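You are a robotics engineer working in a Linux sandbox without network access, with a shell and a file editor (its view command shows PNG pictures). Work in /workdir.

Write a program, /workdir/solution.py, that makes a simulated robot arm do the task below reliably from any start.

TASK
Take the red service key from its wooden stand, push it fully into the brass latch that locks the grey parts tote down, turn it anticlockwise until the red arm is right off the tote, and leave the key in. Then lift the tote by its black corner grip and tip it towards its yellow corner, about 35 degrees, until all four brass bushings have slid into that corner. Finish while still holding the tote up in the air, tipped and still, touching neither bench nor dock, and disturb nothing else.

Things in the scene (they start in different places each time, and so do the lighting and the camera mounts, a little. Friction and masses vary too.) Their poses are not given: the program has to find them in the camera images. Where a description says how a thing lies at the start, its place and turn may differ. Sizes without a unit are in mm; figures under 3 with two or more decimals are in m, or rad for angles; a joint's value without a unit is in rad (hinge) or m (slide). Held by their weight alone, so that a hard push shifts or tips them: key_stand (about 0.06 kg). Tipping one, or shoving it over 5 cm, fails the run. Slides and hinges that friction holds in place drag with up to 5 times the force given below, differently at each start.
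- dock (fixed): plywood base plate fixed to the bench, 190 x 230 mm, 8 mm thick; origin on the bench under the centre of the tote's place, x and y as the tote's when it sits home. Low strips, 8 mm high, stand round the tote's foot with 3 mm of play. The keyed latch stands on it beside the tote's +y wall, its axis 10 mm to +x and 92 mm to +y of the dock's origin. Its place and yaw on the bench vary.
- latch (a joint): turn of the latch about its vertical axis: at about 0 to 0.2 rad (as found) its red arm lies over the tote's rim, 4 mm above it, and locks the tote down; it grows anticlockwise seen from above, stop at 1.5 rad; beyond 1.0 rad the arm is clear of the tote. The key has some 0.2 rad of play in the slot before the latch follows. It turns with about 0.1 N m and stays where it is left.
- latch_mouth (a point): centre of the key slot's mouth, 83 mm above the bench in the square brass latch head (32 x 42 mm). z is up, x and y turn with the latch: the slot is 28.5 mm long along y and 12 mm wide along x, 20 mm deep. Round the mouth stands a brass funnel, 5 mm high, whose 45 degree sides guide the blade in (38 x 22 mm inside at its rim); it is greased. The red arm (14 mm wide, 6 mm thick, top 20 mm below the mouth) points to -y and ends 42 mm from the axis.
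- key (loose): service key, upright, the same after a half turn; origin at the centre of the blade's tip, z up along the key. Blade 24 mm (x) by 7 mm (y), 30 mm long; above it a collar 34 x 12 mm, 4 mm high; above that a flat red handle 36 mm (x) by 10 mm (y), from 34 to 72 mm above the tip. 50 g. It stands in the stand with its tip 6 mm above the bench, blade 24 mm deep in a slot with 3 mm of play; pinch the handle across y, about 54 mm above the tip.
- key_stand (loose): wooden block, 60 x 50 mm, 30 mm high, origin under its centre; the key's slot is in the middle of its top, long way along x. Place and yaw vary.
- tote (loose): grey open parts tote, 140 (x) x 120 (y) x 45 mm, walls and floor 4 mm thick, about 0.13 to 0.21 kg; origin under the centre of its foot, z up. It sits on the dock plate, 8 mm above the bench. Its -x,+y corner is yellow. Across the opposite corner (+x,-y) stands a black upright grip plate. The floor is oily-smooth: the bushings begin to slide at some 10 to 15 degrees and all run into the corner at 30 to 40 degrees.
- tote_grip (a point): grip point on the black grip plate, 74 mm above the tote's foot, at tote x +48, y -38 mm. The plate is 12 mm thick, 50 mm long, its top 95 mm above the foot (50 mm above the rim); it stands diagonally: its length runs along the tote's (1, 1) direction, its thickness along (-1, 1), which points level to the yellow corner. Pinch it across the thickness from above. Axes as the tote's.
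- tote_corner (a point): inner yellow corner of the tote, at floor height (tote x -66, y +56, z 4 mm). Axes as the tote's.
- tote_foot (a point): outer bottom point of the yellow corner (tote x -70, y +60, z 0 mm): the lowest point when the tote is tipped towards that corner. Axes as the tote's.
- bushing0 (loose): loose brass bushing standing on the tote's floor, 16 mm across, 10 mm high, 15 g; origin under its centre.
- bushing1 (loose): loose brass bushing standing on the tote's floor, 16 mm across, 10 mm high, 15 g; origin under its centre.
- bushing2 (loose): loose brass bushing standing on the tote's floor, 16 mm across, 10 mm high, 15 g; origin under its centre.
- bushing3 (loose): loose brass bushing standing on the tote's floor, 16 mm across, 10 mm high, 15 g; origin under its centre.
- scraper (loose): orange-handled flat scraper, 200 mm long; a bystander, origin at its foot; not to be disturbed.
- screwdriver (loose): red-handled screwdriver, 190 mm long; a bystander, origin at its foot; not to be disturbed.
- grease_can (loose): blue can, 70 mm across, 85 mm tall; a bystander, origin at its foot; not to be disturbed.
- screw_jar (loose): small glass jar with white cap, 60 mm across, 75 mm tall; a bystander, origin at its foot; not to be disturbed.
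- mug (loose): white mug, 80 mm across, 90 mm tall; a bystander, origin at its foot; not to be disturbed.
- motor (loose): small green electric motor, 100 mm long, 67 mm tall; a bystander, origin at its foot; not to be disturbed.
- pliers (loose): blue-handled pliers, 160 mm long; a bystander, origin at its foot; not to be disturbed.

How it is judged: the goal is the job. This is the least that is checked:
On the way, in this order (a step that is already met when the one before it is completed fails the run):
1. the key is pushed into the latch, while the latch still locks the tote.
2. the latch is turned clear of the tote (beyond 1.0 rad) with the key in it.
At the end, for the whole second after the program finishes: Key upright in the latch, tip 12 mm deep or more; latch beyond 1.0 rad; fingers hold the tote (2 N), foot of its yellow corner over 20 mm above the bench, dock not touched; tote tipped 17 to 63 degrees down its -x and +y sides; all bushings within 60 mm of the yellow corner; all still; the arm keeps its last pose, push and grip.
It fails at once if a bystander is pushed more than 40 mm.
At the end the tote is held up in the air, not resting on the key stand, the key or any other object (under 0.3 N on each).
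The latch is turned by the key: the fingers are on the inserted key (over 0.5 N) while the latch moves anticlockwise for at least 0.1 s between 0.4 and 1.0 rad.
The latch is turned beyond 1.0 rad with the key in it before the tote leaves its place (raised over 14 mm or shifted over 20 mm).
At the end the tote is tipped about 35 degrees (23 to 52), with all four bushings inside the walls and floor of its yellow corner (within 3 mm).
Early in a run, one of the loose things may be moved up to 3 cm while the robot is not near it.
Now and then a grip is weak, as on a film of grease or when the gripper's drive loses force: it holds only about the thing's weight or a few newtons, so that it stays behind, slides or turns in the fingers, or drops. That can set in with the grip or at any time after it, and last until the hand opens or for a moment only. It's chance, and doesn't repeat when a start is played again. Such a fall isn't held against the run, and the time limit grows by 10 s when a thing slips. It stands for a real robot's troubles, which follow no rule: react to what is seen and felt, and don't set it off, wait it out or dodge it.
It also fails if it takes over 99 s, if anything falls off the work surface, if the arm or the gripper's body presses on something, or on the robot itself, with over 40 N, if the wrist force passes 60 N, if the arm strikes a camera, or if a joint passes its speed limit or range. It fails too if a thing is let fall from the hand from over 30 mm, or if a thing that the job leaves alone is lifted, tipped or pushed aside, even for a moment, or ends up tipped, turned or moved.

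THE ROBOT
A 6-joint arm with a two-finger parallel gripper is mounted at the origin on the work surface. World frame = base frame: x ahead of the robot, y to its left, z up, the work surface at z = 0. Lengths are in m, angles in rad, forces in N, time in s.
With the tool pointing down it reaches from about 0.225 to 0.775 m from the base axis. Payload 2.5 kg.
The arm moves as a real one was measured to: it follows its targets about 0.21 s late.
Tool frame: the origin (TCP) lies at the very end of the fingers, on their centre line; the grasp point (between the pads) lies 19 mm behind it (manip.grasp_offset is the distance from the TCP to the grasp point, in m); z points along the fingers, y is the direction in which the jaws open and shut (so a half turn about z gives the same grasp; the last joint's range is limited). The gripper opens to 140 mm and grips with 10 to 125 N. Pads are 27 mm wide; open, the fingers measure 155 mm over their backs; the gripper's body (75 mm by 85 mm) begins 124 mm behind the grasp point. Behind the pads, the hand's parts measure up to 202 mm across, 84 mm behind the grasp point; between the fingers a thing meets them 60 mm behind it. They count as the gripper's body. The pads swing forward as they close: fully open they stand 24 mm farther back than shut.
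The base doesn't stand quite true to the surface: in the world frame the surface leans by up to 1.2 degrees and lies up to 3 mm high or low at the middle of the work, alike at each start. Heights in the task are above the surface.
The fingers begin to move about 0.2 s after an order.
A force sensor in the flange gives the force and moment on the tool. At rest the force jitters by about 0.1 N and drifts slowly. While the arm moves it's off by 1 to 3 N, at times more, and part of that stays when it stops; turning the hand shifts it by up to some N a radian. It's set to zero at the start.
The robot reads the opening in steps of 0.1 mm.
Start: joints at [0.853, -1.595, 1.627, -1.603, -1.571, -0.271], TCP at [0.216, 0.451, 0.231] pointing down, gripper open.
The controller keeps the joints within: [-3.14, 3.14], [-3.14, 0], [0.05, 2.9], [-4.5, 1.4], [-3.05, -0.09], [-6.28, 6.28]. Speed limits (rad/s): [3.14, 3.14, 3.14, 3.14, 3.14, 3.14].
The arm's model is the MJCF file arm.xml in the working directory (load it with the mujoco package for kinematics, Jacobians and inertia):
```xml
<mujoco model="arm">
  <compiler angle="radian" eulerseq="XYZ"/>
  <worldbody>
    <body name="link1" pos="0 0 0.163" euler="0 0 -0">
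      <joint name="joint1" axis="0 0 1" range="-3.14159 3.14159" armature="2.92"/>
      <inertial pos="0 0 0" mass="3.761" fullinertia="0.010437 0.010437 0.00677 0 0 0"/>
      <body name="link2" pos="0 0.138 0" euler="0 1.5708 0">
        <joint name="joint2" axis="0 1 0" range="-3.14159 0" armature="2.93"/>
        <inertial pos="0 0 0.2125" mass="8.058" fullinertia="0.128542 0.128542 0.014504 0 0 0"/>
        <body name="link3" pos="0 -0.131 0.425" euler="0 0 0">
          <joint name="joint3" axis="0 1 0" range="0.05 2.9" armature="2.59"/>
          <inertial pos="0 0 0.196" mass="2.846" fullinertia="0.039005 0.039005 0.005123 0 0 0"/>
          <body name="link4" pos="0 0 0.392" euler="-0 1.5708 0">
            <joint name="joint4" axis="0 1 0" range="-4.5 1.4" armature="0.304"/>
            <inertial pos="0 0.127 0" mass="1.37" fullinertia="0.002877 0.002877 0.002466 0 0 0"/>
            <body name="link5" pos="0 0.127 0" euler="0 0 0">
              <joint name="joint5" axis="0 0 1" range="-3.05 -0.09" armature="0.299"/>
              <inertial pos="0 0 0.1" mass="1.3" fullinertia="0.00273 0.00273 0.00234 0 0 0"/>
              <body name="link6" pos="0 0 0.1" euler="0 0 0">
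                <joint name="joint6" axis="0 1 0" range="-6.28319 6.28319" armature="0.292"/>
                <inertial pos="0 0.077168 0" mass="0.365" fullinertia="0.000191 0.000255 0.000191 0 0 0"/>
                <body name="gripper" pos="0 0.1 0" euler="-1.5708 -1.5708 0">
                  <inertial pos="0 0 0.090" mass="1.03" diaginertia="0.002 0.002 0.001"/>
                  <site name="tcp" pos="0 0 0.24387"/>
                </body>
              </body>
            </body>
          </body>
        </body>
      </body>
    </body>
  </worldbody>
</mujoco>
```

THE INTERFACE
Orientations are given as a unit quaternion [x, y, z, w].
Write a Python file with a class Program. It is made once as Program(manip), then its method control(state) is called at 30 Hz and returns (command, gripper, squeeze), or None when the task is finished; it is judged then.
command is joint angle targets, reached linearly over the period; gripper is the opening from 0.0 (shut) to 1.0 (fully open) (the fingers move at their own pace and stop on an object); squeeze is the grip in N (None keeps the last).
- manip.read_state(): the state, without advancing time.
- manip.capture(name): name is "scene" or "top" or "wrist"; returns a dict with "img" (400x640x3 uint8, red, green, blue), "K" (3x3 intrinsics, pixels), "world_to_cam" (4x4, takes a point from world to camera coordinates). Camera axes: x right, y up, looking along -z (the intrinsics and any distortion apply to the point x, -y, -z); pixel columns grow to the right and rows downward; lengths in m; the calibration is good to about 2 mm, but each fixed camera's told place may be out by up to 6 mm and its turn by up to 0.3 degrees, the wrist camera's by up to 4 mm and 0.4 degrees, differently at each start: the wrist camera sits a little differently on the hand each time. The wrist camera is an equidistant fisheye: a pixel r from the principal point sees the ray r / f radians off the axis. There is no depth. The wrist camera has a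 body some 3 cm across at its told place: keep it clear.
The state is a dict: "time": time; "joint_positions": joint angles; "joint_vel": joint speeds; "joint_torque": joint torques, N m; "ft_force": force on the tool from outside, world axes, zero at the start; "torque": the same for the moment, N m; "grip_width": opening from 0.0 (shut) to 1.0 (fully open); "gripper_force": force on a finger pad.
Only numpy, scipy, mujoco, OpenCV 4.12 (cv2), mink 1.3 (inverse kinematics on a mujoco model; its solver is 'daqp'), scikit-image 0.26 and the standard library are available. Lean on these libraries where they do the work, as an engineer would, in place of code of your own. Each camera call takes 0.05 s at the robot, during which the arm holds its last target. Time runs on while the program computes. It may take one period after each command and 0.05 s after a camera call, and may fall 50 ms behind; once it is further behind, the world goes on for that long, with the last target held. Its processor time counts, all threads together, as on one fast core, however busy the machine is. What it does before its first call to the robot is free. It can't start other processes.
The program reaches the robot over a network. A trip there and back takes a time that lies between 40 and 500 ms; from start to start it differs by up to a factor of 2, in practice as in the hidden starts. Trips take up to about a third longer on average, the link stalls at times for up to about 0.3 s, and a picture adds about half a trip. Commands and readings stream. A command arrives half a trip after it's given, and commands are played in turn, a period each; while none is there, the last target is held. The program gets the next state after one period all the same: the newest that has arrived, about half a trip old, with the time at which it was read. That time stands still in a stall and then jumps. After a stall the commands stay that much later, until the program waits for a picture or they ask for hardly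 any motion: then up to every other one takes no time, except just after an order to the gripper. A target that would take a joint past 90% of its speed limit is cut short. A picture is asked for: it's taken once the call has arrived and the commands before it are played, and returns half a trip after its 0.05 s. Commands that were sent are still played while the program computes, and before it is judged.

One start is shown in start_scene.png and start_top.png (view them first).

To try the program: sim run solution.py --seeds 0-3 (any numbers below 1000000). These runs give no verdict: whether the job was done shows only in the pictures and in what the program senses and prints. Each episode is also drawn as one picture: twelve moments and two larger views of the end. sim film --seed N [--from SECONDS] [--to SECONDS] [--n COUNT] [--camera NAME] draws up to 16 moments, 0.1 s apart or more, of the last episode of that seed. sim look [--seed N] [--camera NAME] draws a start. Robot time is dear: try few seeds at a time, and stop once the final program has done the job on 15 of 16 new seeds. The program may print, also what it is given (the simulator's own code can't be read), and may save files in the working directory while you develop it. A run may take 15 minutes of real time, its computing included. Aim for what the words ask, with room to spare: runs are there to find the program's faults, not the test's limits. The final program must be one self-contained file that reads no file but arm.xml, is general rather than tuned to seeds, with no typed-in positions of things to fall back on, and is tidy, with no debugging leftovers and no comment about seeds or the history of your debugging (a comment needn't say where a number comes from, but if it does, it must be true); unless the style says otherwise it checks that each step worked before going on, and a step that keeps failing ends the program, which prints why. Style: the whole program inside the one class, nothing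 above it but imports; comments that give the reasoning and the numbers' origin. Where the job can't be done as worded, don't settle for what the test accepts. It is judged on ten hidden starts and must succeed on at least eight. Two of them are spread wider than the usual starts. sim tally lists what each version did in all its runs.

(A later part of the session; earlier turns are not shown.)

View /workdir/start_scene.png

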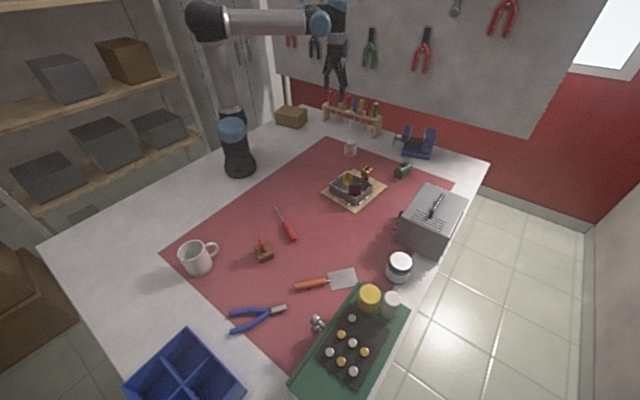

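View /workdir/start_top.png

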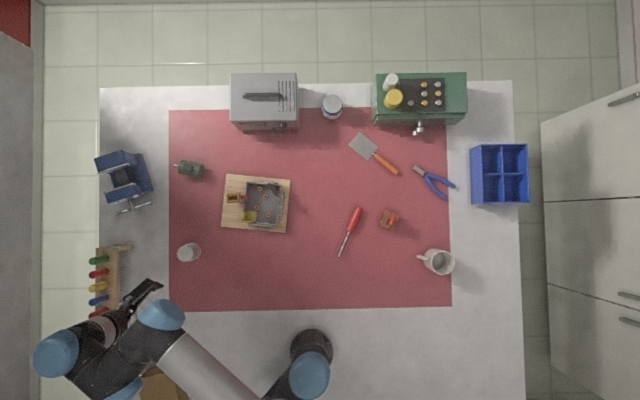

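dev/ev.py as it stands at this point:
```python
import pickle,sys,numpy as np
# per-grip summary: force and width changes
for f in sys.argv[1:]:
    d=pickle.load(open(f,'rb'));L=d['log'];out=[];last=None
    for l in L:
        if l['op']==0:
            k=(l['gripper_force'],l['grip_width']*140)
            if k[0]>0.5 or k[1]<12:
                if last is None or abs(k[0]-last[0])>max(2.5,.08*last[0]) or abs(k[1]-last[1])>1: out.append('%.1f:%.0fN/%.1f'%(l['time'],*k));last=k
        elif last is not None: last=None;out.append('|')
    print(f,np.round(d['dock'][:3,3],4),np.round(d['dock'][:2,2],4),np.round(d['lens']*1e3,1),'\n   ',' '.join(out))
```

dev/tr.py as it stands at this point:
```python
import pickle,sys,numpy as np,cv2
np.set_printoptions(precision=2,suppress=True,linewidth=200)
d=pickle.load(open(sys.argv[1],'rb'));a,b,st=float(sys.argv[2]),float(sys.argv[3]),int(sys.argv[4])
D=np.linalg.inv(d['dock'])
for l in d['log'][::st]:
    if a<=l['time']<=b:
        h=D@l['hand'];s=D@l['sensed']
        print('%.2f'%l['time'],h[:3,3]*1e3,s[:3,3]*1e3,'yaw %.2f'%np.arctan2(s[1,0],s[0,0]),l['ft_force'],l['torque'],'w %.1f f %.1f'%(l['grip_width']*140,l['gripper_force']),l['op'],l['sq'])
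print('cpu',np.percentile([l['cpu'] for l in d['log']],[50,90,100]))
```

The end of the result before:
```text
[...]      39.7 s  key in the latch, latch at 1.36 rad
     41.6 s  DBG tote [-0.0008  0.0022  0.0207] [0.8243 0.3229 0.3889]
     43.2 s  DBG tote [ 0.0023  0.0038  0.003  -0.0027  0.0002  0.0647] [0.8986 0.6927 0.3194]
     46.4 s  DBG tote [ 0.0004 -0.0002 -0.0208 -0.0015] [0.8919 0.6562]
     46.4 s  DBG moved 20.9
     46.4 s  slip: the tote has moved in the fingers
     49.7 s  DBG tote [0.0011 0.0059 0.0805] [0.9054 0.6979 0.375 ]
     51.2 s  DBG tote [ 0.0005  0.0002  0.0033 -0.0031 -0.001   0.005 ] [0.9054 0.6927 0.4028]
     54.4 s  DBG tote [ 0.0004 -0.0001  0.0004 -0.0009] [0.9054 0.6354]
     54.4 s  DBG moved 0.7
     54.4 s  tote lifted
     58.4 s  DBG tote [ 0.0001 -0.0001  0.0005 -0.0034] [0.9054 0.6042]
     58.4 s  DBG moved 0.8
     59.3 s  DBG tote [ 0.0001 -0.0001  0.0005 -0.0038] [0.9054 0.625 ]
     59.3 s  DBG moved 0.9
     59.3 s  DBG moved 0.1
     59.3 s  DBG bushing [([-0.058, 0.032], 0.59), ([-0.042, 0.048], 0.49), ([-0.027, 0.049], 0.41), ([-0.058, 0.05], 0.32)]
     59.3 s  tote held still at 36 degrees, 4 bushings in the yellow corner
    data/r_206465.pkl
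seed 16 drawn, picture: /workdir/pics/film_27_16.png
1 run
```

```bash
cd /workdir; python dev/ev.py data/r_976166.pkl data/r_206465.pkl; python dev/tr.py data/r_976166.pkl 41.5 46 5 | cut -c1-150
```

```text
data/r_976166.pkl [ 0.6501 -0.0268 -0.0055] [ 0.006  -0.0053] [ 0.6 -1.8 -0.4 -0.7  0.6 -0.4 -0.7] 
    15.3:19N/9.4 21.9:21N/9.4 | 41.9:60N/8.0 42.1:25N/9.2 42.2:8N/9.8 42.2:4N/9.9 43.0:3N/11.2 43.0:3N/12.9 43.1:3N/14.2 43.1:3N/15.3 43.2:3N/17.5 43.2:3N/19.0 43.2:3N/20.2 43.3:3N/22.0 43.3:3N/23.6 43.3:3N/24.8 43.4:3N/26.7 43.4:3N/28.0 43.5:3N/29.5 43.5:3N/31.5 43.6:3N/32.7 43.7:3N/34.1 43.8:3N/35.4 44.0:3N/36.5 | 49.1:0N/11.8 49.1:60N/7.8 | 59.3:2N/12.2 59.3:69N/10.2 59.7:37N/11.1 59.8:1N/12.2 60.8:70N/8.4 | 67.2:41N/10.8 67.2:70N/10.1
data/r_206465.pkl [ 0.5101  0.004  -0.0048] [ 0.0056 -0.0071] [-0.1 -2.4  0.2 -2.9 -0.4 -0.8 -0.1] 
    15.5:0N/10.2 15.5:19N/9.4 15.7:6N/9.8 15.9:4N/9.8 16.2:3N/8.2 16.3:0N/1.0 | 23.4:19N/9.4 | 34.7:60N/8.0 | 44.9:41N/10.8 44.9:70N/10.1 45.4:17N/11.6 46.5:69N/8.2 | 52.9:41N/10.8 53.0:70N/10.1
41.58 [ 10.  92. 105.] [  9.97  92.01 106.04] yaw -1.53 [0.3  1.61 0.17] [-0.03 -0.01  0.03] w 45.0 f 0.0 0.0 60
41.75 [ 10.  92. 105.] [  9.99  92.   105.21] yaw -1.53 [ 0.19  1.14 -0.2 ] [-0.02 -0.01  0.02] w 42.6 f 0.0 0.0 60
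41.92 [ 10.  92. 105.] [ 10.1   91.94 105.24] yaw -1.53 [-0.06  1.47  0.43] [-0.    0.02  0.02] w 8.0 f 59.8 0.0 60
42.08 [ 10.  92. 105.] [ 10.09  91.97 105.2 ] yaw -1.53 [-0.17  1.14  2.23] [-0.03  0.08  0.02] w 8.0 f 60.1 0.0 60
42.24 [ 10.  92. 105.] [ 10.    92.01 105.01] yaw -1.53 [-0.01  1.36  0.4 ] [-0.01  0.01  0.01] w 9.9 f 3.1 0.0 60
42.41 [ 10.  92. 105.] [ 10.    92.01 105.01] yaw -1.52 [0.28 1.81 0.46] [-0.03  0.02  0.02] w 9.9 f 2.8 0.0 60
42.58 [ 10.  92. 105.] [ 10.  92. 105.] yaw -1.49 [0.25 1.29 0.07] [-0.03  0.01  0.02] w 9.9 f 2.8 0.0 60
42.74 [ 10.  92. 105.] [ 10.  92. 105.] yaw -1.42 [ 0.08  1.51 -0.22] [-0.03 -0.    0.02] w 9.9 f 2.8 0.0 60
42.91 [ 10.  92. 105.] [ 10.01  92.   105.01] yaw -1.30 [ 0.49  1.5  -0.98] [ 0.06 -0.15 -0.  ] w 9.9 f 2.8 0.0 60
43.08 [ 10.  92. 105.] [ 10.04  92.01 105.02] yaw -1.13 [ 0.1   1.72 -0.1 ] [ 0.02 -0.09 -0.07] w 14.2 f 2.9 0.0 60
43.24 [ 10.  92. 105.] [ 10.04  92.   105.01] yaw -0.94 [-0.06  0.97  0.49] [ 0.03 -0.1  -0.08] w 20.2 f 2.9 0.0 60
43.41 [ 10.  92. 105.] [ 10.19  91.9  105.1 ] yaw -0.73 [ 2.57  0.87 -0.98] [-0.06 -0.7  -0.11] w 26.7 f 2.7 0.0 60
43.58 [ 10.  92. 105.] [ 10.09  92.05 105.04] yaw -0.51 [ 0.86  2.25 -0.04] [ 0.15 -0.07 -0.07] w 31.9 f 2.8 0.0 60
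43.74 [ 10.  92. 105.] [ 10.02  92.07 104.99] yaw -0.32 [-0.92  1.64 -0.7 ] [ 0.14 -0.03 -0.04] w 34.9 f 2.8 0.0 60
43.91 [ 10.  92. 105.] [ 10.02  92.08 104.99] yaw -0.17 [-0.11  1.23 -0.67] [ 0.11 -0.01 -0.03] w 36.4 f 2.8 0.0 60
44.08 [ 10.  92. 105.] [ 10.01  92.06 105.  ] yaw -0.07 [-0.68  1.06  0.21] [ 0.1   0.01 -0.  ] w 36.9 f 2.8 0.0 60
44.24 [ 10.  92. 105.] [ 10.    92.05 104.99] yaw -0.01 [-0.46  1.44 -0.08] [ 0.06  0.   -0.02] w 36.9 f 2.8 0.0 60
44.41 [ 10.  92. 105.] [ 10.    92.04 105.  ] yaw 0.01 [-0.65  1.12 -0.33] [ 0.04  0.01 -0.01] w 36.9 f 2.8 0.0 60
44.58 [ 10.  92. 105.] [ 10.    92.01 104.99] yaw -0.03 [-1.58  1.55 -1.  ] [-0.03 -0.04  0.02] w 36.9 f 2.8 0.0 60
44.74 [ 10.  92. 105.] [ 10.01  91.99 105.  ] yaw -0.14 [-0.11  0.87 -0.2 ] [-0.03 -0.03 -0.01] w 36.9 f 2.8 0.05292 60
44.91 [ 10.  92. 105.] [ 10.    91.99 105.  ] yaw -0.20 [-0.62  1.13 -0.06] [-0.03 -0.04  0.  ] w 36.9 f 2.8 0.05292 60
45.08 [ 10.  92. 105.] [ 10.    91.99 105.  ] yaw -0.22 [-0.3   2.13  0.13] [-0.03 -0.03 -0.01] w 36.9 f 2.8 0.05292 60
45.25 [ 10.    92.   105.59] [ 10.    91.99 105.01] yaw -0.22 [-0.34  1.9   0.17] [-0.02 -0.01 -0.  ] w 52.8 f 0.0 0.05292 60
45.41 [ 10.    92.   120.87] [ 10.  92. 105.] yaw -0.22 [-0.4   1.92  0.66] [-0.02 -0.01 -0.  ] w 53.0 f 0.0 0.05292 60
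45.58 [ 10.    92.   149.13] [  9.93  92.03 105.48] yaw -0.22 [-0.15  1.31  0.13] [-0.02 -0.01 -0.  ] w 53.0 f 0.0 0.05292 60
45.75 [ 10.    92.   164.41] [  9.86  92.02 114.15] yaw -0.22 [ 0.2   1.38 -1.09] [-0.04 -0.02 -0.01] w 53.0 f 0.0 0.05292 60
45.92 [ 10.    92.   164.26] [ 10.22  91.9  135.85] yaw -0.22 [-0.41  1.48 -0.29] [-0.03 -0.02  0.  ] w 53.0 f 0.0 0.05292 60
cpu [0.  0.  0.2]
```

```bash
cd /workdir && wc -l solution.py && sed -n 1,400p solution.py
```

```bash
cd /workdir && sed -n 400,900p solution.py
```

```text
901 solution.py
import itertools

import cv2
import mink
import mujoco
import numpy as np
from scipy.ndimage import distance_transform_edt, map_coordinates
from scipy.optimize import least_squares
from skimage.feature import peak_local_max


class Program:
    """Unlock the tote with the service key, then lift it and tip it towards its yellow corner.

    The top camera places the dock and the stand roughly. The wrist camera does the rest:
    boxes of the task's sizes are fitted to colour edges in its pictures. The steps are
    generators that yield once a control period, so the job reads from top to bottom.

    Frames are 4x4 matrices. "hand" is the tool frame turned over: origin at the fingertips,
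    z up along the fingers, y along the jaws, x towards the camera. Lengths are in m, but
    plans and boxes are written in mm, as in the task.
    """

    class Failed(Exception):
        """The job cannot go on; the text says why."""

    class Slipped(Exception):
        """The fingers have not got, or no longer have, a proper hold."""

    RATE = 30
    FULL_OPENING = 0.140
    FLIP = np.diag([1.0, -1.0, -1.0, 1.0])
    TRIES = 4

    # The key's tip stands 6 mm above the bench in the stand, and 83 - 20 mm in the latch.
    STAND_FLOOR, SLOT_FLOOR = 0.006, 0.063
    # Fingertips above the key's tip: 30 mm of pad on the handle, and 8 mm left to slide
    # before they meet the collar.
    KEY_PINCH = 0.042
    # Fingertips above the tote's foot: the task's grip point (74 mm) less the 19 mm grasp offset.
    TOTE_PINCH = 0.055
    # A key that has slid to the very fingertips hangs 72 mm below them; it still has to
    # pass over the grip plate (103 mm).
    CARRY_HEIGHT = 0.178
    # The arm is clear from 1.0 rad and hits its stop at 1.5: aim between, nearer the stop.
    LATCH_AIM, LATCH_CLEAR, KEY_PLAY = 1.35, 1.15, 0.24
    # "About 35 degrees", and a steeper tilt to free a bushing that stalls (all run by 40).
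    TILT, STEEP_TILT = np.radians(36), np.radians(45)

    # Tints, (green - blue, red - green) over brightness, read off the cameras' pictures.
    # They hardly change with the lighting.
    MAT, PLY, GREY = (-0.015, 0.16), (0.075, 0.04), (-0.01, -0.02)
    BROWN, RED, BRASS, YELLOW = (0.085, 0.12), (0.01, 0.30), (0.18, 0.09), (0.21, 0.02)
    REDDER_THAN_MAT = 0.225
    # Plan views for the rough search: (x, y, length, width, tint), painted in turn. The
    # plate's offset (28) and the yellow patch's size (40) were measured in wrist pictures.
    TOTE_PLAN = [(0, 0, 140, 120, GREY), (-50, 40, 40, 40, YELLOW)]
    DOCK_PLAN = [(0, 28, 210, 250, MAT), (0, 28, 190, 230, PLY), *TOTE_PLAN, (10, 92, 32, 42, BRASS)]
    STAND_PLAN = [(0, 0, 84, 74, MAT), (0, 0, 60, 50, BROWN), (0, 0, 36, 10, RED)]
    # For each colour: the mix of red, green and blue that falls on leaving it, and the least
    # fall, as a share of the brightness, that counts as an edge.
    CONTRAST = {"ply": ((-0.5, 1, -0.5), 0.014), "red": ((1, -1, 0), 0.018),
                "yellow": ((0, 1, -1), 0.025), "dark": ((-1, -1, -1), 0.07)}
    # Borders of the tote's yellow paint, measured in wrist pictures: floor, rim, walls.
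    YELLOW_BORDER = [((-66, 20, 4), (-30, 20, 4)), ((-30, 20, 4), (-30, 56, 4)),
                     ((-70, 24, 45), (-70, 60, 45)), ((-70, 60, 45), (-34, 60, 45)),
                     ((-66, 24, 4), (-66, 24, 45)), ((-34, 56, 4), (-34, 56, 45))]

    def __init__(self, manip):
        self.manip = manip
        model = mujoco.MjModel.from_xml_path("arm.xml")
        self.arm, self.sensed_arm = mink.Configuration(model), mink.Configuration(model)
        self.reach_task = mink.FrameTask("tcp", "site", position_cost=1.0, orientation_cost=0.3)
        self.limits = [mink.ConfigurationLimit(model)]
        self.opening, self.squeeze = self.FULL_OPENING, 20.0
        self.lens = np.zeros(7)  # correction of the wrist camera: shift, turn, focal length
        self.state = self.hand = self.top_view = self.dock = self.stand = self.latch = None
        self.script = self.job()

    def control(self, state):
        self.state = state
        try:
            next(self.script)
        except StopIteration:
            return None
        except self.Failed as why:
            self.say(f"giving up: {why}")
            return None
        return self.arm.q, self.opening / self.FULL_OPENING, self.squeeze

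    def say(self, text):
        print(f"{self.state['time']:5.1f} s  {text}")

    def job(self):
        self.arm.update(self.state["joint_positions"])
        self.hand = self.sensed_hand()
        dock, stand = self.find_dock_and_stand()
        yield from self.survey(dock)
        self.stand = self.on_bench(stand)
        yield from self.unlock()
        yield from self.gather_bushings()

    # ------------------------------------------------------------------ dock and camera

    def find_dock_and_stand(self):
        """Search the arm's whole reach in the top picture, at about the things' mid height."""
        for _ in range(self.TRIES):
            self.top_view = self.picture("top")
            area = self.pose((0.5, 0, 0.025))
            dock, dock_match = self.search(self.top_view, self.DOCK_PLAN, area, (0.42, 0.6), 0.006, range(0, 360, 6))
            stand, stand_match = self.search(self.top_view, self.STAND_PLAN, area, (0.34, 0.6), 0.004, range(0, 180, 30))
            # In the top camera's pictures the dock scores about 0.8 and the stand about 0.6.
            if dock_match > 0.5 and stand_match > 0.3:
                return dock @ self.pose((0, 0, -0.025)), stand
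        raise self.Failed("the top camera does not show the dock and the key stand")

    def survey(self, rough):
        """Fit the dock, the bench's lean and the wrist camera's mounting error together.

        Turning the hand between pictures reveals the camera's sideways error, and leaning
        it reveals the error along the fingers.
        """
        centre = self.apply(rough, (0, 0.028, 0))
        bearing = np.arctan2(centre[1], centre[0])
        # Lean towards the base, unless that would bring the wrist too near the base's axis.
        main_lean = -25 if np.hypot(*centre[:2]) > 0.47 else 18

        def dock(x):
            return rough @ self.pose(x[7:10], x[10], (x[11], x[12], 0))

        def scene(x):
            return [self.box(dock(x), (0, 28, 4), (190, 230, 8), "ply")], x[:7]

        # Half the task's bounds for the camera and the lean; the rough search for the rest.
        spread = [0.002] * 3 + [0.0035] * 3 + [0.003] + [0.02] * 3 + [0.1, 0.01, 0.01]
        views = []
        for _ in range(2):
            for yaw, lean in ((90, 10), (0, main_lean), (-90, 0)):
                yield from self.move(self.pose(centre, bearing + np.radians(yaw))
                                     @ self.pose(spin=(0, np.radians(lean), 0)) @ self.pose((-0.01, 0.01, 0.165)))
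                views.append((yield from self.look()))
            x, support = self.fit(views, scene, spread, (18, 8, 4, 3))
            self.lens, self.dock = x[:7], dock(x)
            if support[0] > 0.5 and self.read_latch(views[-2:]):  # the tote hides part of the outline
                self.say(f"dock found, latch at {self.latch:.2f} rad")
                return
        raise self.Failed("the dock and its latch do not match the wrist pictures")

    # ------------------------------------------------------------------ key and latch

    def unlock(self):
        """Look where the key is, do what follows from that, and look again."""
        near = self.stand
        for _ in range(2 * self.TRIES):
            place, key = yield from self.find_key(near)
            self.say(f"key {place}, latch at {self.latch:.2f} rad")
            try:
                if place == "in the latch":
                    if self.latch > self.LATCH_CLEAR:
                        return
                    yield from self.turn_key()
                elif place == "in the stand":
                    yield from self.take_key(key)
                    yield from self.insert_key()
                else:
                    yield from self.rescue_key(key)
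            except self.Slipped as why:
                self.say(f"slip: {why}")
            near = self.on_bench(self.sensed_hand())
            yield from self.let_go()
        raise self.Failed("the latch is still not open after several attempts")

    def find_key(self, near):
        """Return where the key is and its frame, leaving the open hand above it."""
        for near in (near, self.stand, self.on_bench(self.slot())):
            if self.distance(near, self.slot()) < 0.04:
                yield from self.move(self.slot() @ self.pose((0, 0, 0.1)))
                view = yield from self.look()
                key = self.fit_key([view], self.slot(), 0.001, 0.03) if self.read_latch([view]) else None
                if key is not None:
                    return "in the latch", key
            # The camera is 85 mm ahead of the fingers and 20 aside: this puts it over the spot.
            above = self.pose(near[:3, 3], np.arctan2(near[1, 3], near[0, 3]))
            self.opening = self.FULL_OPENING
            yield from self.move(above @ self.pose((-0.095, 0.02, 0.17)))
            view = yield from self.look()
            if self.distance(near, self.stand) < 0.1:
                # The stand may have been moved by 3 cm since it was last seen.
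                stand, _ = self.search(view, self.STAND_PLAN, self.stand @ self.pose((0, 0, 0.045)),
                                       (0.11, 0.11), 0.002, range(0, 180, 6))
                rough = self.handier(self.on_bench(stand)) @ self.pose((0, 0, self.STAND_FLOOR))
                key = self.fit_key([view], rough, 0.001, 0.03)
                if key is not None:
                    self.stand, self.opening = self.on_bench(key), 0.045
                    yield from self.move(self.stand @ self.pose((0, 0, 0.105)))
                    key = self.fit_key([view, (yield from self.look())], key, 0.002, 0.03)
                    if key is not None:
                        return "in the stand", key
                    continue
            rough = self.spot_lying_key(view, near)
            if rough is not None:
                self.opening = 0.07
                yield from self.move(self.handier(self.across(rough)) @ self.pose((-0.03, 0, 0.135)))
                key = self.fit_key([view, (yield from self.look())], rough, 0.015, 0.15)
                if key is not None:
                    return "lying loose", key
        raise self.Failed("the key is nowhere to be seen")

    def take_key(self, key):
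        handle = self.apply(key, (0, 0, 0.053))
        upright = self.on_bench(self.pose(handle, self.heading(key)))
        upright[:3, 3] = handle
        yield from self.move(upright @ self.pose((0, 0, self.KEY_PINCH - 0.053)), speed=0.1)
        # A light grip carries 50 g easily, and lets the key slide if it is pushed too hard.
        yield from self.grip(0.010, 15)
        yield from self.move(self.at_height(self.hand, self.CARRY_HEIGHT), holding=0.010)

    def insert_key(self):
        """Carry the key to the latch and seat it, also if it has shifted in the fingers."""
        slot = self.slot()
        held = self.pose((0, 0, -self.KEY_PINCH))
        yield from self.move(self.at_height(slot, self.CARRY_HEIGHT), holding=0.010)
        for _ in range(self.TRIES):
            # The search starts high enough for a key that has slid 25 mm down the fingers.
            touched = yield from self.push_home(slot, held, 0.010, 0.026)
            if not touched:  # a weak grip lets the key ride up unfelt
                held = self.key_in_hand((yield from self.look()), blade_free=False)
            # Stopped by the funnel's rim, the tip is 25 mm over the slot's floor; any less is
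            # a key that is home but hangs lower than thought.
            short = self.between(slot, self.sensed_hand() @ held)[0][2]
            self.say(f"DBG touched {touched} {short*1000:.1f}")
            if short < 0.017:
                return
            self.say(f"the key stops {1000 * short:.0f} mm short")
            yield from self.move(self.at_height(self.hand, self.CARRY_HEIGHT - 0.01), speed=0.1, holding=0.010)
            yield from self.move(self.at_height(slot, self.CARRY_HEIGHT), holding=0.010)
            held = self.key_in_hand((yield from self.look()), blade_free=True)
        raise self.Failed("the key will not go into the slot")

    def push_home(self, slot, held, width, clearance):
        """Lower the key by feel from `clearance` over the funnel's rim; tell whether it touched."""
        to_hand = np.linalg.inv(held)
        yield from self.move(slot @ self.pose((0, 0, 0.025 + clearance)) @ to_hand, speed=0.1, holding=width)
        # The goal is 8 mm past the slot's floor, to allow for errors in height.
        touched = yield from self.press(slot @ self.pose((0, 0, -0.008)) @ to_hand, lead=0.007)
        self.check_hold(width)
        return touched

    def turn_key(self):
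        # The squeeze is only taken up when the fingers close, so turning needs a new grip:
        # 0.5 N m across 27 mm pads takes 19 N; this has three times that.
        pinch = self.slot() @ self.pose((0, 0, self.KEY_PINCH))
        yield from self.move(pinch, speed=0.1)
        yield from self.grip(0.010, 60)
        yield from self.move(pinch @ self.pose(yaw=self.LATCH_AIM + self.KEY_PLAY - self.latch), turn=0.8)
        # Back to the middle of the play, so that the key is left standing free.
        yield from self.move(self.hand @ self.pose(yaw=-self.KEY_PLAY))
        self.latch = self.LATCH_AIM  # where to look next; the picture decides

    def rescue_key(self, key):
        """Bring a fallen key to the latch.

        The hand cannot lie flat, so the quarter turn that stands the key up is shared: the
        hand leans 45 degrees when it picks the key and 45 the other way when it inserts it.
        That takes room, so the key is first moved, from straight above, to bare mat.
        """
        laid = yield from self.lay_key_clear(key)
        yield from self.move(laid @ self.pose((-0.06, 0, 0.15)))
        view = yield from self.look()
        # Leaning towards the base, camera uppermost, with the pads' low corner at the origin.
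        lean = self.pose(spin=(0, -np.pi / 4, 0)) @ self.pose((0.0135, 0, 0))
        yield from self.move(laid @ self.pose((0, 0, 0.05)) @ lean, turn=0.8)
        key = self.fit_key([view, (yield from self.look())], self.lying(laid), 0.003, 0.03)
        if key is None:
            raise self.Slipped("the key is not where it was laid")
        yield from self.grip_lying_key(self.across(key) @ lean, 0.002)
        held = np.linalg.inv(self.hand) @ key
        yield from self.move(self.at_height(self.hand, self.CARRY_HEIGHT), holding=0.036)
        # Of the slot's two ways round, the one that leans the hand to the base, over free bench.
        slot = min((self.slot(), self.slot() @ self.pose(yaw=np.pi)), key=lambda way: (way @ np.linalg.inv(held))[0, 2])
        yield from self.move(self.at_height(slot @ np.linalg.inv(held), self.CARRY_HEIGHT), turn=0.9, holding=0.036)
        yield from self.push_home(slot, held, 0.036, 0.008)
        if self.between(slot, self.sensed_hand() @ held)[0][2] > 0.017:
            raise self.Failed("the rescued key will not go into the slot")

    def lay_key_clear(self, key):
        """Lay the key on bare mat, tip away from the base; return the level frame at its handle."""
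        # The key goes a little beyond the middle: the hand will lean over the near side.
        laid = self.find_clearing() @ self.pose((0.025, 0, 0.005))
        # The pads may sit anywhere along the handle, if that keeps them off a neighbour.
        pinches = [self.handier(self.across(key)) @ self.pose((x, 0, 0)) for x in (0, 0.01, -0.01, 0.018, -0.018)]
        pinch = next(filter(self.fingers_fit, pinches), None)
        if pinch is None:
            raise self.Failed("there is no room for the fingers beside the fallen key")
        yield from self.move(pinch @ self.pose((0, 0, 0.11)))
        yield from self.grip_lying_key(pinch, 0.006)
        place = laid @ np.linalg.inv(self.across(key)) @ pinch
        for goal in (self.at_height(self.hand, 0.14), self.at_height(place, 0.14), self.at_height(place, 0.012)):
            yield from self.move(goal, speed=0.2, holding=0.036)
        yield from self.press(self.at_height(place, -0.005), lead=0.003)
        yield from self.let_go()
        return laid

    def fingers_fit(self, pinch):
        """Whether the fingers, 48 mm apart, come down clear of the tote, the latch and the stand."""
        tips = self.apply(pinch, list(itertools.product((-0.014, 0, 0.014), (-0.032, -0.024, 0.024, 0.032), [0])))

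        def within(frame, half):
            return (abs(self.apply(np.linalg.inv(frame), tips)[:, :2]) < half).all(1)

        walls = within(self.dock, (0.073, 0.063)) & ~within(self.dock, (0.064, 0.054))
        plate = within(self.dock @ self.pose((0.048, -0.038, 0), np.pi / 4), (0.028, 0.009))
        stand = within(self.stand, (0.032, 0.027)) & (self.between(self.dock, pinch)[0][2] < 0.03)
        return not (walls | plate | stand | within(self.slot(), (0.023, 0.018))).any()

    def grip_lying_key(self, pinch, start):
        """Feel for the surface from `start` over the flat handle's centre, and take its 36 mm width."""
        up = self.dock[:3, 2]
        self.opening = 0.048
        yield from self.move(self.shifted(pinch, start * up), speed=0.1)
        # Bare fingertips are stiff: 3 mm of lead was measured to give over 50 N.
        yield from self.press(self.shifted(pinch, -0.010 * up), lead=0.0016)
        # Off the surface again, as the pads swing forward a little when they close.
        yield from self.move(self.shifted(self.hand, 0.0015 * up))
        yield from self.grip(0.036, 30)

    # ------------------------------------------------------------------ tote

    def gather_bushings(self):
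        tote = self.dock @ self.pose((0, 0, 0.008))
        for _ in range(self.TRIES):
            tote = yield from self.find_tote(tote)
            try:
                yield from self.lift_and_tip(tote)
                return
            except self.Slipped as why:
                self.say(f"slip: {why}")
            yield from self.put_tote_down()
            yield from self.let_go()
        raise self.Failed("the tote keeps slipping")

    def find_tote(self, near):
        """Fit the tote in two pictures, leaving the open hand over its grip plate."""
        for _ in range(2):
            self.opening = 0.1
            # From the grip's side of the tote the camera looks into the yellow corner.
            above = self.handier(self.on_bench(near) @ self.pose((0.025, -0.02, 0), np.pi / 4))
            yield from self.move(above @ self.pose((-0.06, 0.02, 0.175)))
            view = yield from self.look()
            near, support = self.tote_at_rest(view, near)
            if support > 0.2:
                self.opening = 0.045
                yield from self.move(self.tote_grip(near) @ self.pose((0, 0, 0.07)))
                # A tote that has fallen may lean on a strip; the second picture allows for that.
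                tote, support = self.fit_tote([view, (yield from self.look())], lambda x: near @ self.pose(x[:3], spin=x[3:]),
                                              [0.003, 0.003, 0.002, 0.01, 0.01, 0.03], (4, 3, 3))
                if support > 0.35:
                    return tote
        raise self.Failed("the tote is not standing near its dock")

    def lift_and_tip(self, tote):
        pinch = self.tote_grip(tote)
        yield from self.move(pinch, speed=0.1)
        yield from self.grip(0.012, 70)
        # Straight up, well out of the 8 mm strips, and see that the tote has come along.
        yield from self.move(self.shifted(pinch, 0.022 * self.dock[:3, 2]), speed=0.05, holding=0.012)
        _, held = yield from self.check_tote(np.linalg.inv(pinch) @ tote, 0.014)
        self.say("tote lifted")
        for tilts in ([self.TILT], [self.STEEP_TILT, self.TILT], [self.STEEP_TILT, self.TILT]):
            for tilt in tilts:
                # Slowly, so that the bushings slide and do not tumble.
                yield from self.move(self.tipped(tilt) @ np.linalg.inv(held), speed=0.06, turn=0.25, holding=0.012)
                yield from self.wait(0.4)
            view, tote = yield from self.see_tote_still(held)
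            count = self.count_bushings(view, tote)
            tilt = np.degrees(np.arccos(tote[:3, 2] @ self.dock[:3, 2]))
            self.say(f"tote held still at {tilt:.0f} degrees, {count} bushings in the yellow corner")
            if count == 4:
                return
        raise self.Failed("not all four bushings are seen in the yellow corner")

    def see_tote_still(self, held):
        """Look until two pictures running agree to 2 mm; return the last and the tote's frame."""
        before = None
        for _ in range(self.TRIES):
            # 10 mm of slip costs at most 4 degrees of tilt, and leaves the foot well clear.
            view, now = yield from self.check_tote(held, 0.010)
            if before is not None and self.tote_shift(before, now) < 0.002:
                return view, self.sensed_hand() @ now
            before = now
        raise self.Slipped("the tote is creeping out of the fingers")

    def tipped(self, tilt):
        """The tote's frame when tipped about the foot of its yellow corner.

        The foot is 45 mm over the bench: clear of the strips (16 mm), yet a short fall. It
        is 20 mm in from its home, since the rim leans 25 mm out towards the key.
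        """
        return (self.dock @ self.pose((-0.065, 0.040, 0.045), spin=tilt * np.array([-1, -1, 0]) / np.sqrt(2))
                @ self.pose((0.070, -0.060, 0)))
```

```text
                @ self.pose((0.070, -0.060, 0)))

    def check_tote(self, held, allowed):
        """Return a picture and how the tote sits in the hand, if within `allowed` of `held`."""
        view = yield from self.look()
        self.check_hold(0.012)
        if self.state["gripper_force"] < 0.3 * self.squeeze:
            raise self.Slipped("the grip on the tote has gone slack")
        now, support = self.tote_in_hand(view, held)
        if support < 0.4 or self.tote_shift(held, now) > allowed:
            raise self.Slipped("the tote has moved in the fingers")
        return view, now

    def tote_shift(self, a, b):
        """The farthest that a corner of the tote's foot moves between two frames."""
        corners = list(itertools.product((-0.07, 0.07), (-0.06, 0.06), [0]))
        shift = np.linalg.norm(self.apply(a, corners) - self.apply(b, corners), axis=1).max()
        self.say(f"DBG moved {shift*1000:.1f}")
        return shift

    def put_tote_down(self):
        """Level the tote over its dock and lower it by feel, however far it has slid."""
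        if self.width() < 0.005:
            return
        home = self.tote_grip(self.dock @ self.pose((0, 0, 0.008)))
        height = self.between(home, self.hand)[0][2]
        if height > 0.04:  # the plate can slide 40 mm before it leaves the fingers
            yield from self.move(home @ self.pose((0, 0, 0.04)), speed=0.1, turn=0.5)
            height = 0.04
        yield from self.press(self.shifted(self.hand, -height * self.dock[:3, 2]), lead=0.003)

    # ------------------------------------------------------------------ frames

    @staticmethod
    def pose(place=(0, 0, 0), yaw=0.0, spin=(0, 0, 0)):
        """A frame at `place`, turned by `yaw` about z and then by the rotation vector `spin`."""
        frame = np.eye(4)
        frame[:3, :3] = cv2.Rodrigues(np.array(spin, float))[0] @ cv2.Rodrigues(np.array([0.0, 0.0, yaw]))[0]
        frame[:3, 3] = place
        return frame

    @staticmethod
    def apply(frame, points):
        return np.asarray(points) @ frame[:3, :3].T + frame[:3, 3]

    @staticmethod
    def heading(frame):
        return np.arctan2(frame[1, 0], frame[0, 0])

    @staticmethod
    def distance(a, b):
        return np.linalg.norm(a[:2, 3] - b[:2, 3])

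    @staticmethod
    def between(a, b):
        """The shift and the rotation vector from frame a to frame b, in a's axes."""
        step = np.linalg.inv(a) @ b
        return step[:3, 3], cv2.Rodrigues(step[:3, :3])[0].ravel()

    def shifted(self, frame, shift):
        return self.pose(shift) @ frame

    def at_height(self, frame, height):
        return self.shifted(frame, (height - self.between(self.dock, frame)[0][2]) * self.dock[:3, 2])

    def on_bench(self, frame):
        local = np.linalg.inv(self.dock) @ frame
        return self.dock @ self.pose((*local[:2, 3], 0), self.heading(local))

    def handier(self, frame):
        """Of two frames a half turn apart, which give the same grasp, the easier to turn to.

        A short turn is preferred, and one that leaves the last joint near its middle.
        """
        def effort(option):
            turn = self.heading(np.linalg.inv(self.hand) @ option)
            return abs(turn) + 0.7 * abs(self.arm.q[5] - turn)

        return min((frame, frame @ self.pose(yaw=np.pi)), key=effort)

    def latch_frame(self, angle):
        return self.dock @ self.pose((0.010, 0.092, 0), angle)

    def slot(self):
        """The frame of a key fully home, x along the red arm: from that side the camera sees both."""
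        return self.latch_frame(self.latch) @ self.pose((0, 0, self.SLOT_FLOOR), -np.pi / 2)

    def tote_grip(self, tote):
        return self.handier(tote @ self.pose((0.048, -0.038, self.TOTE_PINCH), np.pi / 4))

    def lying(self, handle):
        """The frame of a key lying flat (y up), given the level frame at its handle (x to the tip)."""
        return handle @ self.pose(yaw=-np.pi / 2) @ self.pose(spin=(np.pi / 2, 0, 0)) @ self.pose((0, 0, -0.053))

    def across(self, key):
        """The level frame at the handle of a lying key, with x towards its tip."""
        frame = self.on_bench(self.pose(yaw=self.heading(key) + np.pi / 2))
        frame[:3, 3] = self.apply(key, (0, 0, 0.053))
        return frame

    # ------------------------------------------------------------------ arm and gripper

    def sensed_hand(self):
        self.sensed_arm.update(self.state["joint_positions"])
        return self.sensed_arm.get_transform_frame_to_world("tcp", "site").as_matrix() @ self.FLIP

    def width(self):
        return self.state["grip_width"] * self.FULL_OPENING

    def aim(self, hand):
        """Set the joint targets for a hand frame close to the last one."""
        self.reach_task.set_target(mink.SE3.from_matrix(hand @ self.FLIP))
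        for _ in range(3):
            step = mink.solve_ik(self.arm, [self.reach_task], 1.0, "daqp", damping=1e-6, limits=self.limits)
            self.arm.integrate_inplace(step, 1.0)
        if np.linalg.norm(self.reach_task.compute_error(self.arm)) > 0.003:
            raise self.Failed("the hand's goal is out of reach")
        self.hand = hand

    def move(self, goal, speed=0.25, turn=1.1, holding=None):
        """A straight minimum-jerk move at these mean speeds, feeling for a thing `holding` wide."""
        start = self.hand
        shift, spin = self.between(start, goal)
        angle = np.linalg.norm(spin)
        # A half turn can go either way. Take the way that leaves the last joint nearer
        # +1 rad, since turning the key winds it down by 1.6.
        if angle > 2.5 and abs(self.arm.q[5] - spin[2] - 1) > np.pi:
            spin *= 1 - 2 * np.pi / angle
        seconds = max(np.linalg.norm(shift) / speed, np.linalg.norm(spin) / turn) + 0.25
        for t in np.linspace(0, 1, int(seconds * self.RATE) + 1)[1:]:
            s = t ** 3 * (10 - 15 * t + 6 * t * t)
            self.aim(start @ self.pose(s * shift, spin=s * spin))
            yield
            if holding:
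                self.check_hold(holding)

    def press(self, goal, lead):
        """Slide towards `goal`, stop at a touch, and tell whether there was one.

        News of a touch can be most of a second old. So the target never runs more than
        `lead` ahead of where the hand was last sensed, which bounds the force on any link.
        """
        for _ in range(2 * self.RATE):
            yield
            if np.linalg.norm(self.between(self.hand, self.sensed_hand())[0]) < 0.0006:
                break
        start, rest = self.hand, self.state["ft_force"]
        shift = self.between(start, goal)[0]
        length = np.linalg.norm(shift) + 1e-9
        way, sent = shift / length, 0.0
        for _ in range(15 * self.RATE):
            done = self.between(start, self.sensed_hand())[0] @ way
            if np.linalg.norm(self.state["ft_force"] - rest) > 6:  # twice the sensor's error in motion
                self.aim(start @ self.pose((done - 0.0005) * way))
                return True
            if done > length - 0.001 or self.width() < 0.005:  # shut fingers have lost their load
                break
            sent = min(length, sent + 0.02 / self.RATE, done + lead)
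            self.aim(start @ self.pose(sent * way))
            yield
        return False

    def wait(self, seconds):
        for _ in range(round(seconds * self.RATE)):
            yield

    def grip(self, width, squeeze):
        """Close on a thing of this width, once the arm (0.21 s late) has caught up."""
        yield from self.wait(0.2)
        self.opening, self.squeeze = 0.0, squeeze
        for _ in range(2 * self.RATE):
            yield
            if self.state["gripper_force"] > 0.6 * squeeze and self.width() < width + 0.002:
                break
        self.check_hold(width)
        if self.state["gripper_force"] < 0.6 * squeeze:
            raise self.Slipped("the fingers close without force")

    def check_hold(self, width):
        # The pads give by up to 2 mm under load.
        if abs(self.width() - width) > 0.005:
            raise self.Slipped(f"the fingers are {1000 * self.width():.0f} mm apart, not {1000 * width:.0f}")

    def let_go(self):
        """Open, then draw back along the fingers and up to where the hand can travel."""
        yield from self.wait(0.2)
        self.opening = max(0.045, min(self.width() + 0.016, 0.07))
        for _ in range(3 * self.RATE):
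            yield
            if self.width() > self.opening - 0.004:
                break
        else:
            raise self.Failed("the fingers do not open")
        clear = self.hand @ self.pose((0, 0, 0.06))
        if self.between(self.dock, clear)[0][2] < 0.16:
            clear = self.at_height(clear, 0.16)
        yield from self.move(clear, speed=0.15)

    # ------------------------------------------------------------------ seeing things

    def read_latch(self, views):
        """Update the latch's angle from its red arm, and tell whether the arm was seen."""
        angles = np.arange(-0.1, 1.6, 0.05)
        spots = [(x, y, 0.063) for x in (-0.005, 0, 0.005) for y in (-0.030, -0.035, -0.040)]
        points = np.array([self.apply(self.latch_frame(angle), spots) for angle in angles])
        rough = angles[sum(self.sample(view, points)[..., 1].mean(1) for view in views).argmax()]

        def scene(x):  # the part of the arm that sticks out of the head
            return [self.box(self.latch_frame(rough + x[0]), (0, -31, 60), (14, 22, 6), "red")], self.lens

        x, support = self.fit(views, scene, [0.3], (5, 3))
        self.say(f"DBG latch {rough+x[0]} {support}")
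        if support[0] > 0.35:
            self.latch = rough + x[0]
        return support[0] > 0.35

    def fit_key(self, views, rough, height_spread, lean_spread):
        """Fit the red handle near `rough`; return the key's frame, or None if it is not there."""
        centre = self.apply(rough, (0, 0, 0.053))

        def key(x):
            return self.pose(centre + x[:3], spin=x[3:]) @ self.pose(-centre) @ rough

        def scene(x):
            return [self.box(key(x), (0, 0, 53), (36, 10, 38), "red")], self.lens

        x, support = self.fit(views, scene, [0.006, 0.006, height_spread, lean_spread, lean_spread, 0.2], (8, 5, 3, 3))
        # Besides edges there must be red right through the handle: an empty latch or stand
        # has edges too, but there redness less yellowness is near 0, and on the key near 0.2.
        inside = self.apply(key(x), [(a, 0, z) for a in np.linspace(-0.012, 0.012, 7) for z in (0.050, 0.060, 0.068)])
        red = min(np.percentile(self.sample(view, inside) @ (-1, 1), 25) for view in views)
        self.say(f"DBG key {x} {support} {red}")
        return key(x) if support[0] > 0.3 and red > 0.1 else None

    def key_in_hand(self, view, blade_free):
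        """The key's frame in the hand's, from a picture taken over the latch.

        Pinched flat, the key can only slide two ways and swing in the pads' plane. Three
        edges tell those apart: the two ends of the red, and where the steel ends on the brass.
        """
        self.check_hold(0.010)
        hand, centre = self.sensed_hand(), 0.053 - self.KEY_PINCH
        ahead, down, swing = (a.ravel() for a in np.mgrid[-0.009:0.0091:0.0015, -0.03:0.029:0.002, -0.54:0.55:0.03])

        def points(x, z, across):
            z = z - 0.053
            x, z = x * np.cos(swing) + z * np.sin(swing) + ahead, z * np.cos(swing) - x * np.sin(swing) + centre - down
            return self.apply(hand, [np.c_[x, np.full_like(x, y), z] for y in across])

        def fall(x, z, outward, across, mix, most):
            """How much a mix of the tints, capped at `most`, falls on passing x outwards."""
            levels = [np.minimum(self.sample(view, points(x + outward * step, z, across)) @ mix, most).max(0)
                      for step in (-0.002, -0.001, 0.001, 0.002)]
            return levels[0] + levels[1] - levels[2] - levels[3]

        middle = (-0.0025, 0, 0.0025)
        score = fall(0.018, 0.034, 1, middle, (0, 1), 0.22)
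        # The top's back edge is seen at x = -15.5 mm, and only on the side that no finger hides.
        score += fall(-0.0155, 0.072, -1, (-0.001, 0.0005, 0.002, 0.003), (0, 1), 0.28)
        if blade_free:  # swung away from the camera, the blade's tip hides behind the collar
            ends = (0.012, 0.0), (0.017, 0.030)
            tip_row, collar_row = (self.project(view, points(*end, [0]), self.lens)[0, :, 1] for end in ends)
            score += np.where(tip_row < collar_row, *(fall(*end, 1, middle, (-2, 0), 0) for end in ends))
        # A slight cost on movement keeps noise from being read as a slip.
        i = (score - 5 * abs(ahead) - 1.5 * abs(down) - 0.04 * abs(swing)).argmax()
        self.say(f"DBG in hand {ahead[i]:.4f} {down[i]:.3f} {swing[i]:.2f} {score[i]:.2f}")
        return self.pose((ahead[i], 0, centre - down[i]), spin=(0, swing[i], 0)) @ self.pose((0, 0, -0.053))

    def spot_lying_key(self, view, near):
        """The rough frame of a key lying flat, or None. Its handle is the only red square."""
        plane, cell = near @ self.pose((0, 0, 0.012)), 0.0015
        flat, grid = self.flatten(view, plane, (0.25, 0.25), cell)
        mask = cv2.morphologyEx(np.uint8(flat[..., 1] > self.REDDER_THAN_MAT), cv2.MORPH_OPEN, np.ones((5, 5)))
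        squares = []
        for contour in cv2.findContours(mask, cv2.RETR_EXTERNAL, cv2.CHAIN_APPROX_SIMPLE)[0]:
            (col, row), sides, degrees = cv2.minAreaRect(contour)
            misfit = abs(np.array(sides) * cell - 0.036).max()
            if misfit < 0.013:
                squares.append((misfit, plane @ self.pose(grid[round(row), round(col)], np.radians(degrees))))
        if not squares:
            return None
        handle = min(squares, key=lambda square: square[0])[1]
        keys = [self.lying(handle @ self.pose((0, 0, -0.005), turn * np.pi / 2)) for turn in range(4)]

        def blade_contrast(key):  # the blade differs from whatever lies on both sides of it
            lines = self.apply(key, [[(x, 0.003, z) for z in np.linspace(0.004, 0.030, 9)] for x in (-0.019, -0.006, 0.006, 0.019)])
            colour = self.sample(view, lines, "rgb")
            return np.median(np.minimum(abs(colour[0] - colour[1]).sum(1), abs(colour[3] - colour[2]).sum(1)))

        return max(keys, key=blade_contrast)

    def find_clearing(self):
        """The middle of the widest patch of bare mat that the leaning hand can reach."""
        cell = 0.004
        flat, grid = self.flatten(self.top_view, self.pose((0.5, 0, 0)), (0.2, 0.45), cell)
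        bare = np.linalg.norm(flat - np.median(flat, axis=(0, 1)), axis=2) < 0.06
        room = distance_transform_edt(np.pad(bare, 1))[1:-1, 1:-1] * cell
        room[grid[..., 0] < -0.05] = 0  # nearer than 0.45 m the arm would fold up on itself
        if room.max() < 0.065:
            raise self.Failed("there is no bare mat on which to stand the fallen key up")
        return self.on_bench(self.pose((0.5, 0, 0) + grid.reshape(-1, 3)[room.argmax()]))

    def fit_tote(self, views, frame_of, spread, reaches, with_plate=True):
        """Fit frame_of(x) to the yellow paint, the rim's inner edge and the grip plate.

        The rim's outer edge is no use: the dock's strips beside it are just as grey.
        Returns the frame and the share of the paint's border that was found.
        """
        def scene(x):
            tote = frame_of(x)
            parts = [self.lines(tote, (-50, 40, 20), self.YELLOW_BORDER, "yellow"),
                     self.box(tote, (0, 0, 45), (132, 112, 0), "dark")]
            if with_plate:
                parts.append(self.box(tote @ self.pose((0.048, -0.038, 0), np.pi / 4), (0, 0, 70), (50, 12, 50), "dark"))
            return parts, self.lens

        x, support = self.fit(views, scene, spread, reaches)
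        self.say(f"DBG tote {x} {support}")
        return frame_of(x), support[0]

    def tote_at_rest(self, view, near):
        """Find the tote round about `near`, taking it to stand level at the dock's height."""
        rough, _ = self.search(view, self.TOTE_PLAN, self.on_bench(near) @ self.pose((0, 0, 0.03)),
                               (0.19, 0.19), 0.004, range(0, 360, 5))
        return self.fit_tote([view], lambda x: rough @ self.pose((x[0], x[1], -0.022), x[2]), [0.01, 0.01, 0.1], (10, 6, 3))

    def tote_in_hand(self, view, held):
        """The tote's frame in the hand's, starting from `held`.

        Pinched flat, it can only slide and swing in the pads' plane; the little freedom
        across them takes up what is left of the camera's error.
        """
        hand = self.sensed_hand()
        tote, support = self.fit_tote([view], lambda x: hand @ self.pose(x[:3], spin=(0, x[3], 0)) @ held,
                                      [0.004, 0.0005, 0.008, 0.05], (12, 8, 4, 3), with_plate=False)
        return np.linalg.inv(hand) @ tote, support

    def count_bushings(self, view, tote):
        """How many bushings lie within 60 mm of the yellow corner.

        In warm light brass has the tint of the yellow paint, so they are told by shape: a
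        dark hole with a brighter, brassy ring all round it, 6 mm out.
        """
        tops = tote @ self.pose((0, 0, 0.014))
        rgb, grid = self.flatten(view, tops, (0.075, 0.065), 0.001, "rgb")
        tint, _ = self.flatten(view, tops, (0.075, 0.065), 0.001)
        ring = np.uint8(abs(np.hypot(*np.mgrid[-6:7, -6:7]) - 6) < 0.5)
        light = np.log(rgb[..., 0] + 10)
        depth = (cv2.erode(light, ring) - light) * (cv2.erode(tint[..., 0], ring) > 0.03)
        holes = peak_local_max(depth, min_distance=7, threshold_abs=0.18, num_peaks=4)
        self.say(f"DBG bushing {[(grid[r,c,:2].round(3).tolist(),round(float(depth[r,c]),2)) for r,c in peak_local_max(depth, min_distance=7, threshold_abs=0.01, num_peaks=6)]}")
        return sum(np.linalg.norm(grid[row, col] - (-0.066, 0.056, 0)) < 0.060 for row, col in holes)

    # ------------------------------------------------------------------ picture tools

    def look(self):
        yield from self.wait(0.45)  # the arm's 0.21 s lag, twice over
        view = self.picture("wrist")
        self.state = self.manip.read_state()
        return view

    def picture(self, camera):
        view = dict(self.manip.capture(camera), fisheye=camera == "wrist")
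        view["rgb"] = cv2.GaussianBlur(view["img"].astype(np.float32), (0, 0), 0.8)
        r, g, b = cv2.split(view["rgb"])
        brightness = r + g + b + 20  # the 20 quietens the noise in black parts
        view["tint"] = cv2.merge([(g - b) / brightness, (r - g) / brightness])
        view["level"] = cv2.GaussianBlur(brightness, (0, 0), 4)
        return view

    def project(self, view, points, lens):
        if view["fisheye"]:
            p = self.apply(self.pose(lens[:3], spin=lens[3:6]) @ view["world_to_cam"], points) * (1, -1, -1)
            r = np.hypot(p[..., 0], p[..., 1]) + 1e-12
            scale = (1 + lens[6]) * np.arctan2(r, p[..., 2]) / r
        else:
            p = self.apply(view["world_to_cam"], points) * (1, -1, -1)
            scale = 1 / p[..., 2]
        return view["K"][:2, 2] + view["K"][0, 0] * scale[..., None] * p[..., :2]

    def sample(self, view, points, layer="tint"):
        """A layer of the picture at an array of points in the world."""
        pixels = self.project(view, points, self.lens).astype(np.float32)
        values = cv2.remap(view[layer], pixels.reshape(-1, pixels.shape[-2], 2), None, cv2.INTER_LINEAR)
        return values.reshape(*pixels.shape[:-1], -1)

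    def flatten(self, view, plane, half, cell, layer="tint"):
        """A layer of the picture on a grid in the xy plane of `plane`, and that grid."""
        x, y = np.meshgrid(np.arange(-half[0], half[0], cell), np.arange(-half[1], half[1], cell))
        grid = np.dstack([x, y, 0 * x])
        return self.sample(view, self.apply(plane, grid), layer), grid

    def search(self, view, plan, plane, half, cell, headings):
        """Slide and turn a plan over a plane; return the best frame and its correlation.

        Normalised correlation does not mind pale or tinted light. The mean tint is compared
        too, lightly, and the picture's noise keeps blank mat from matching by chance.
        """
        flat, grid = self.flatten(view, plane, half, cell)
        layers = cv2.split(flat)
        energy = (flat ** 2).sum(2)
        n = int(max(np.hypot(abs(x) + a / 2, abs(y) + b / 2) for x, y, a, b, _ in plan) / 1000 / cell)
        v, u = np.mgrid[-n:n + 1, -n:n + 1] * cell * 1000
        found = []
        for yaw in np.radians(headings):
            px, py = u * np.cos(yaw) + v * np.sin(yaw), v * np.cos(yaw) - u * np.sin(yaw)
            paint, weight = np.zeros((*u.shape, 2), np.float32), np.zeros(u.shape, np.float32)
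            for x, y, a, b, tint in plan:
                inside = (abs(px - x) < a / 2) & (abs(py - y) < b / 2)
                paint[inside], weight[inside] = tint, 1
            weight /= weight.sum()
            plan_mean = np.tensordot(weight, paint)
            paint -= plan_mean
            mean = np.dstack([cv2.matchTemplate(layer, weight, cv2.TM_CCORR) for layer in layers])
            variance = cv2.matchTemplate(energy, weight, cv2.TM_CCORR) - (mean ** 2).sum(2)
            variance += 0.01 ** 2 + 0.3 * ((mean - plan_mean) ** 2).sum(2)
            covariance = cv2.matchTemplate(flat, paint * weight[..., None], cv2.TM_CCORR)
            _, best, _, (col, row) = cv2.minMaxLoc(covariance / np.sqrt(variance * np.tensordot(weight, paint ** 2).sum()))
            found.append((plane @ self.pose(grid[row + n, col + n], yaw), best))
        return max(found, key=lambda match: match[1])

    def box(self, frame, centre, size, colour):
        """A part whose outline is a box's silhouette."""
        return frame @ self.pose(np.array(centre) / 1000), np.array(size) / 2000, colour

    def lines(self, frame, centre, ends, colour):
        """A part whose outline is the given lines, with its colour on the side of `centre`."""
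        return frame @ self.pose(np.array(centre) / 1000), (np.array(ends) - centre) / 1000, colour

    @staticmethod
    def outline(view, frame, shape):
        """Points on a part's outline, short of the rounded corners, and their edges' directions."""
        edges = shape
        if shape.ndim == 1:  # a box: the edges between a face that is seen and one that is not
            eye = np.linalg.inv(view["world_to_cam"] @ frame)[:3, 3]
            edges = []
            for p, q in itertools.combinations(np.array(list(itertools.product((-1, 1), repeat=3))), 2):
                if (p == q).sum() == 2 and (p * eye > shape)[p == q].sum() == 1:
                    edges.append((p * shape, q * shape))
        points, along = [], []
        for p, q in edges:
            length = np.linalg.norm(q - p)
            if length > 0.006:
                steps = np.linspace(0.0025, length - 0.0025, int(min(length / 0.003, 24)))
                points.append(p + np.outer(steps, q - p) / length)
                along.append(np.tile((q - p) / length, (len(steps), 1)))
        return np.vstack(points), np.vstack(along)

    def find_edges(self, view, box, lens, reach):
        """Seek the steepest fall of the box's colour within `reach` pixels across its outline.

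        Returns the box's points that found an edge, those edges' pixels and outward
        normals, and the number of points tried.
        """
        frame, shape, colour = box
        weights, least = self.CONTRAST[colour]
        if colour not in view:
            view[colour] = view["rgb"] @ np.float32(weights) / view["level"]
        points, along = self.outline(view, frame, shape)
        pixels = self.project(view, self.apply(frame, points), lens)
        normal = (self.project(view, self.apply(frame, points + 0.001 * along), lens) - pixels)[:, ::-1] * (1, -1)
        normal *= np.sign(((pixels - self.project(view, frame[:3, 3], lens)) * normal).sum(1))[:, None]
        normal /= np.linalg.norm(normal, axis=1, keepdims=True) + 1e-12
        offsets = np.arange(-reach - 1.5, reach + 1.6, 0.5)
        rays = pixels[:, None] + offsets[:, None] * normal[:, None]
        profile = map_coordinates(view[colour], [rays[..., 1], rays[..., 0]], order=1, mode="nearest")
        fall = profile[:, :-4] - profile[:, 4:]
        k = fall[:, 1:-1].argmax(1) + 1
        before, peak, after = (fall[np.arange(len(k)), k + i] for i in (-1, 0, 1))
        found = (peak > least) & (peak >= before) & (peak >= after)
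        # The top of the parabola through those three samples, which are half a pixel apart.
        offset = offsets[k + 2] + 0.25 * (before - after) / np.minimum(before - 2 * peak + after, -1e-9)
        return points[found], (pixels + offset[:, None] * normal)[found], normal[found], len(points)

    def fit(self, views, scene, spread, reaches):
        """Fit the parameters x of scene(x) -> (boxes, lens) to the edges in all views.

        `spread` is how far each parameter may be expected to lie from zero. Each box gets
        one more, in pixels, for the blur and rounding that shrink its outline all round.
        Returns x and, for each box, the share of its outline that lies on an edge.
        """
        n = len(spread)
        z = np.zeros(n + len(scene(np.zeros(n))[0]))

        def misses(z):
            boxes, lens = scene(z[:n] * spread)
            return [np.concatenate([((self.project(view, self.apply(box[0], points), lens) - pixels) * normal).sum(1)
                                    for view, (points, pixels, normal, _) in zip(views, seen)]) + shrink
                    for box, seen, shrink in zip(boxes, edges, z[n:])]

        def residuals(z, reach):
            # Cauchy loss on the edges, since some belong to other things.
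            miss = np.concatenate(misses(z))
            scale = reach / 4
            return np.r_[np.sign(miss) * scale * np.sqrt(np.log1p((miss / scale) ** 2)), z]

        for reach in reaches:
            boxes, lens = scene(z[:n] * spread)
            edges = [[self.find_edges(view, box, lens, reach) for view in views] for box in boxes]
            z = least_squares(residuals, z, args=(reach,), method="lm", max_nfev=6 * (len(z) + 1), ftol=1e-3).x
        support = [np.sum(abs(miss) < 1.5) / sum(e[3] for e in seen) for miss, seen in zip(misses(z), edges)]
```

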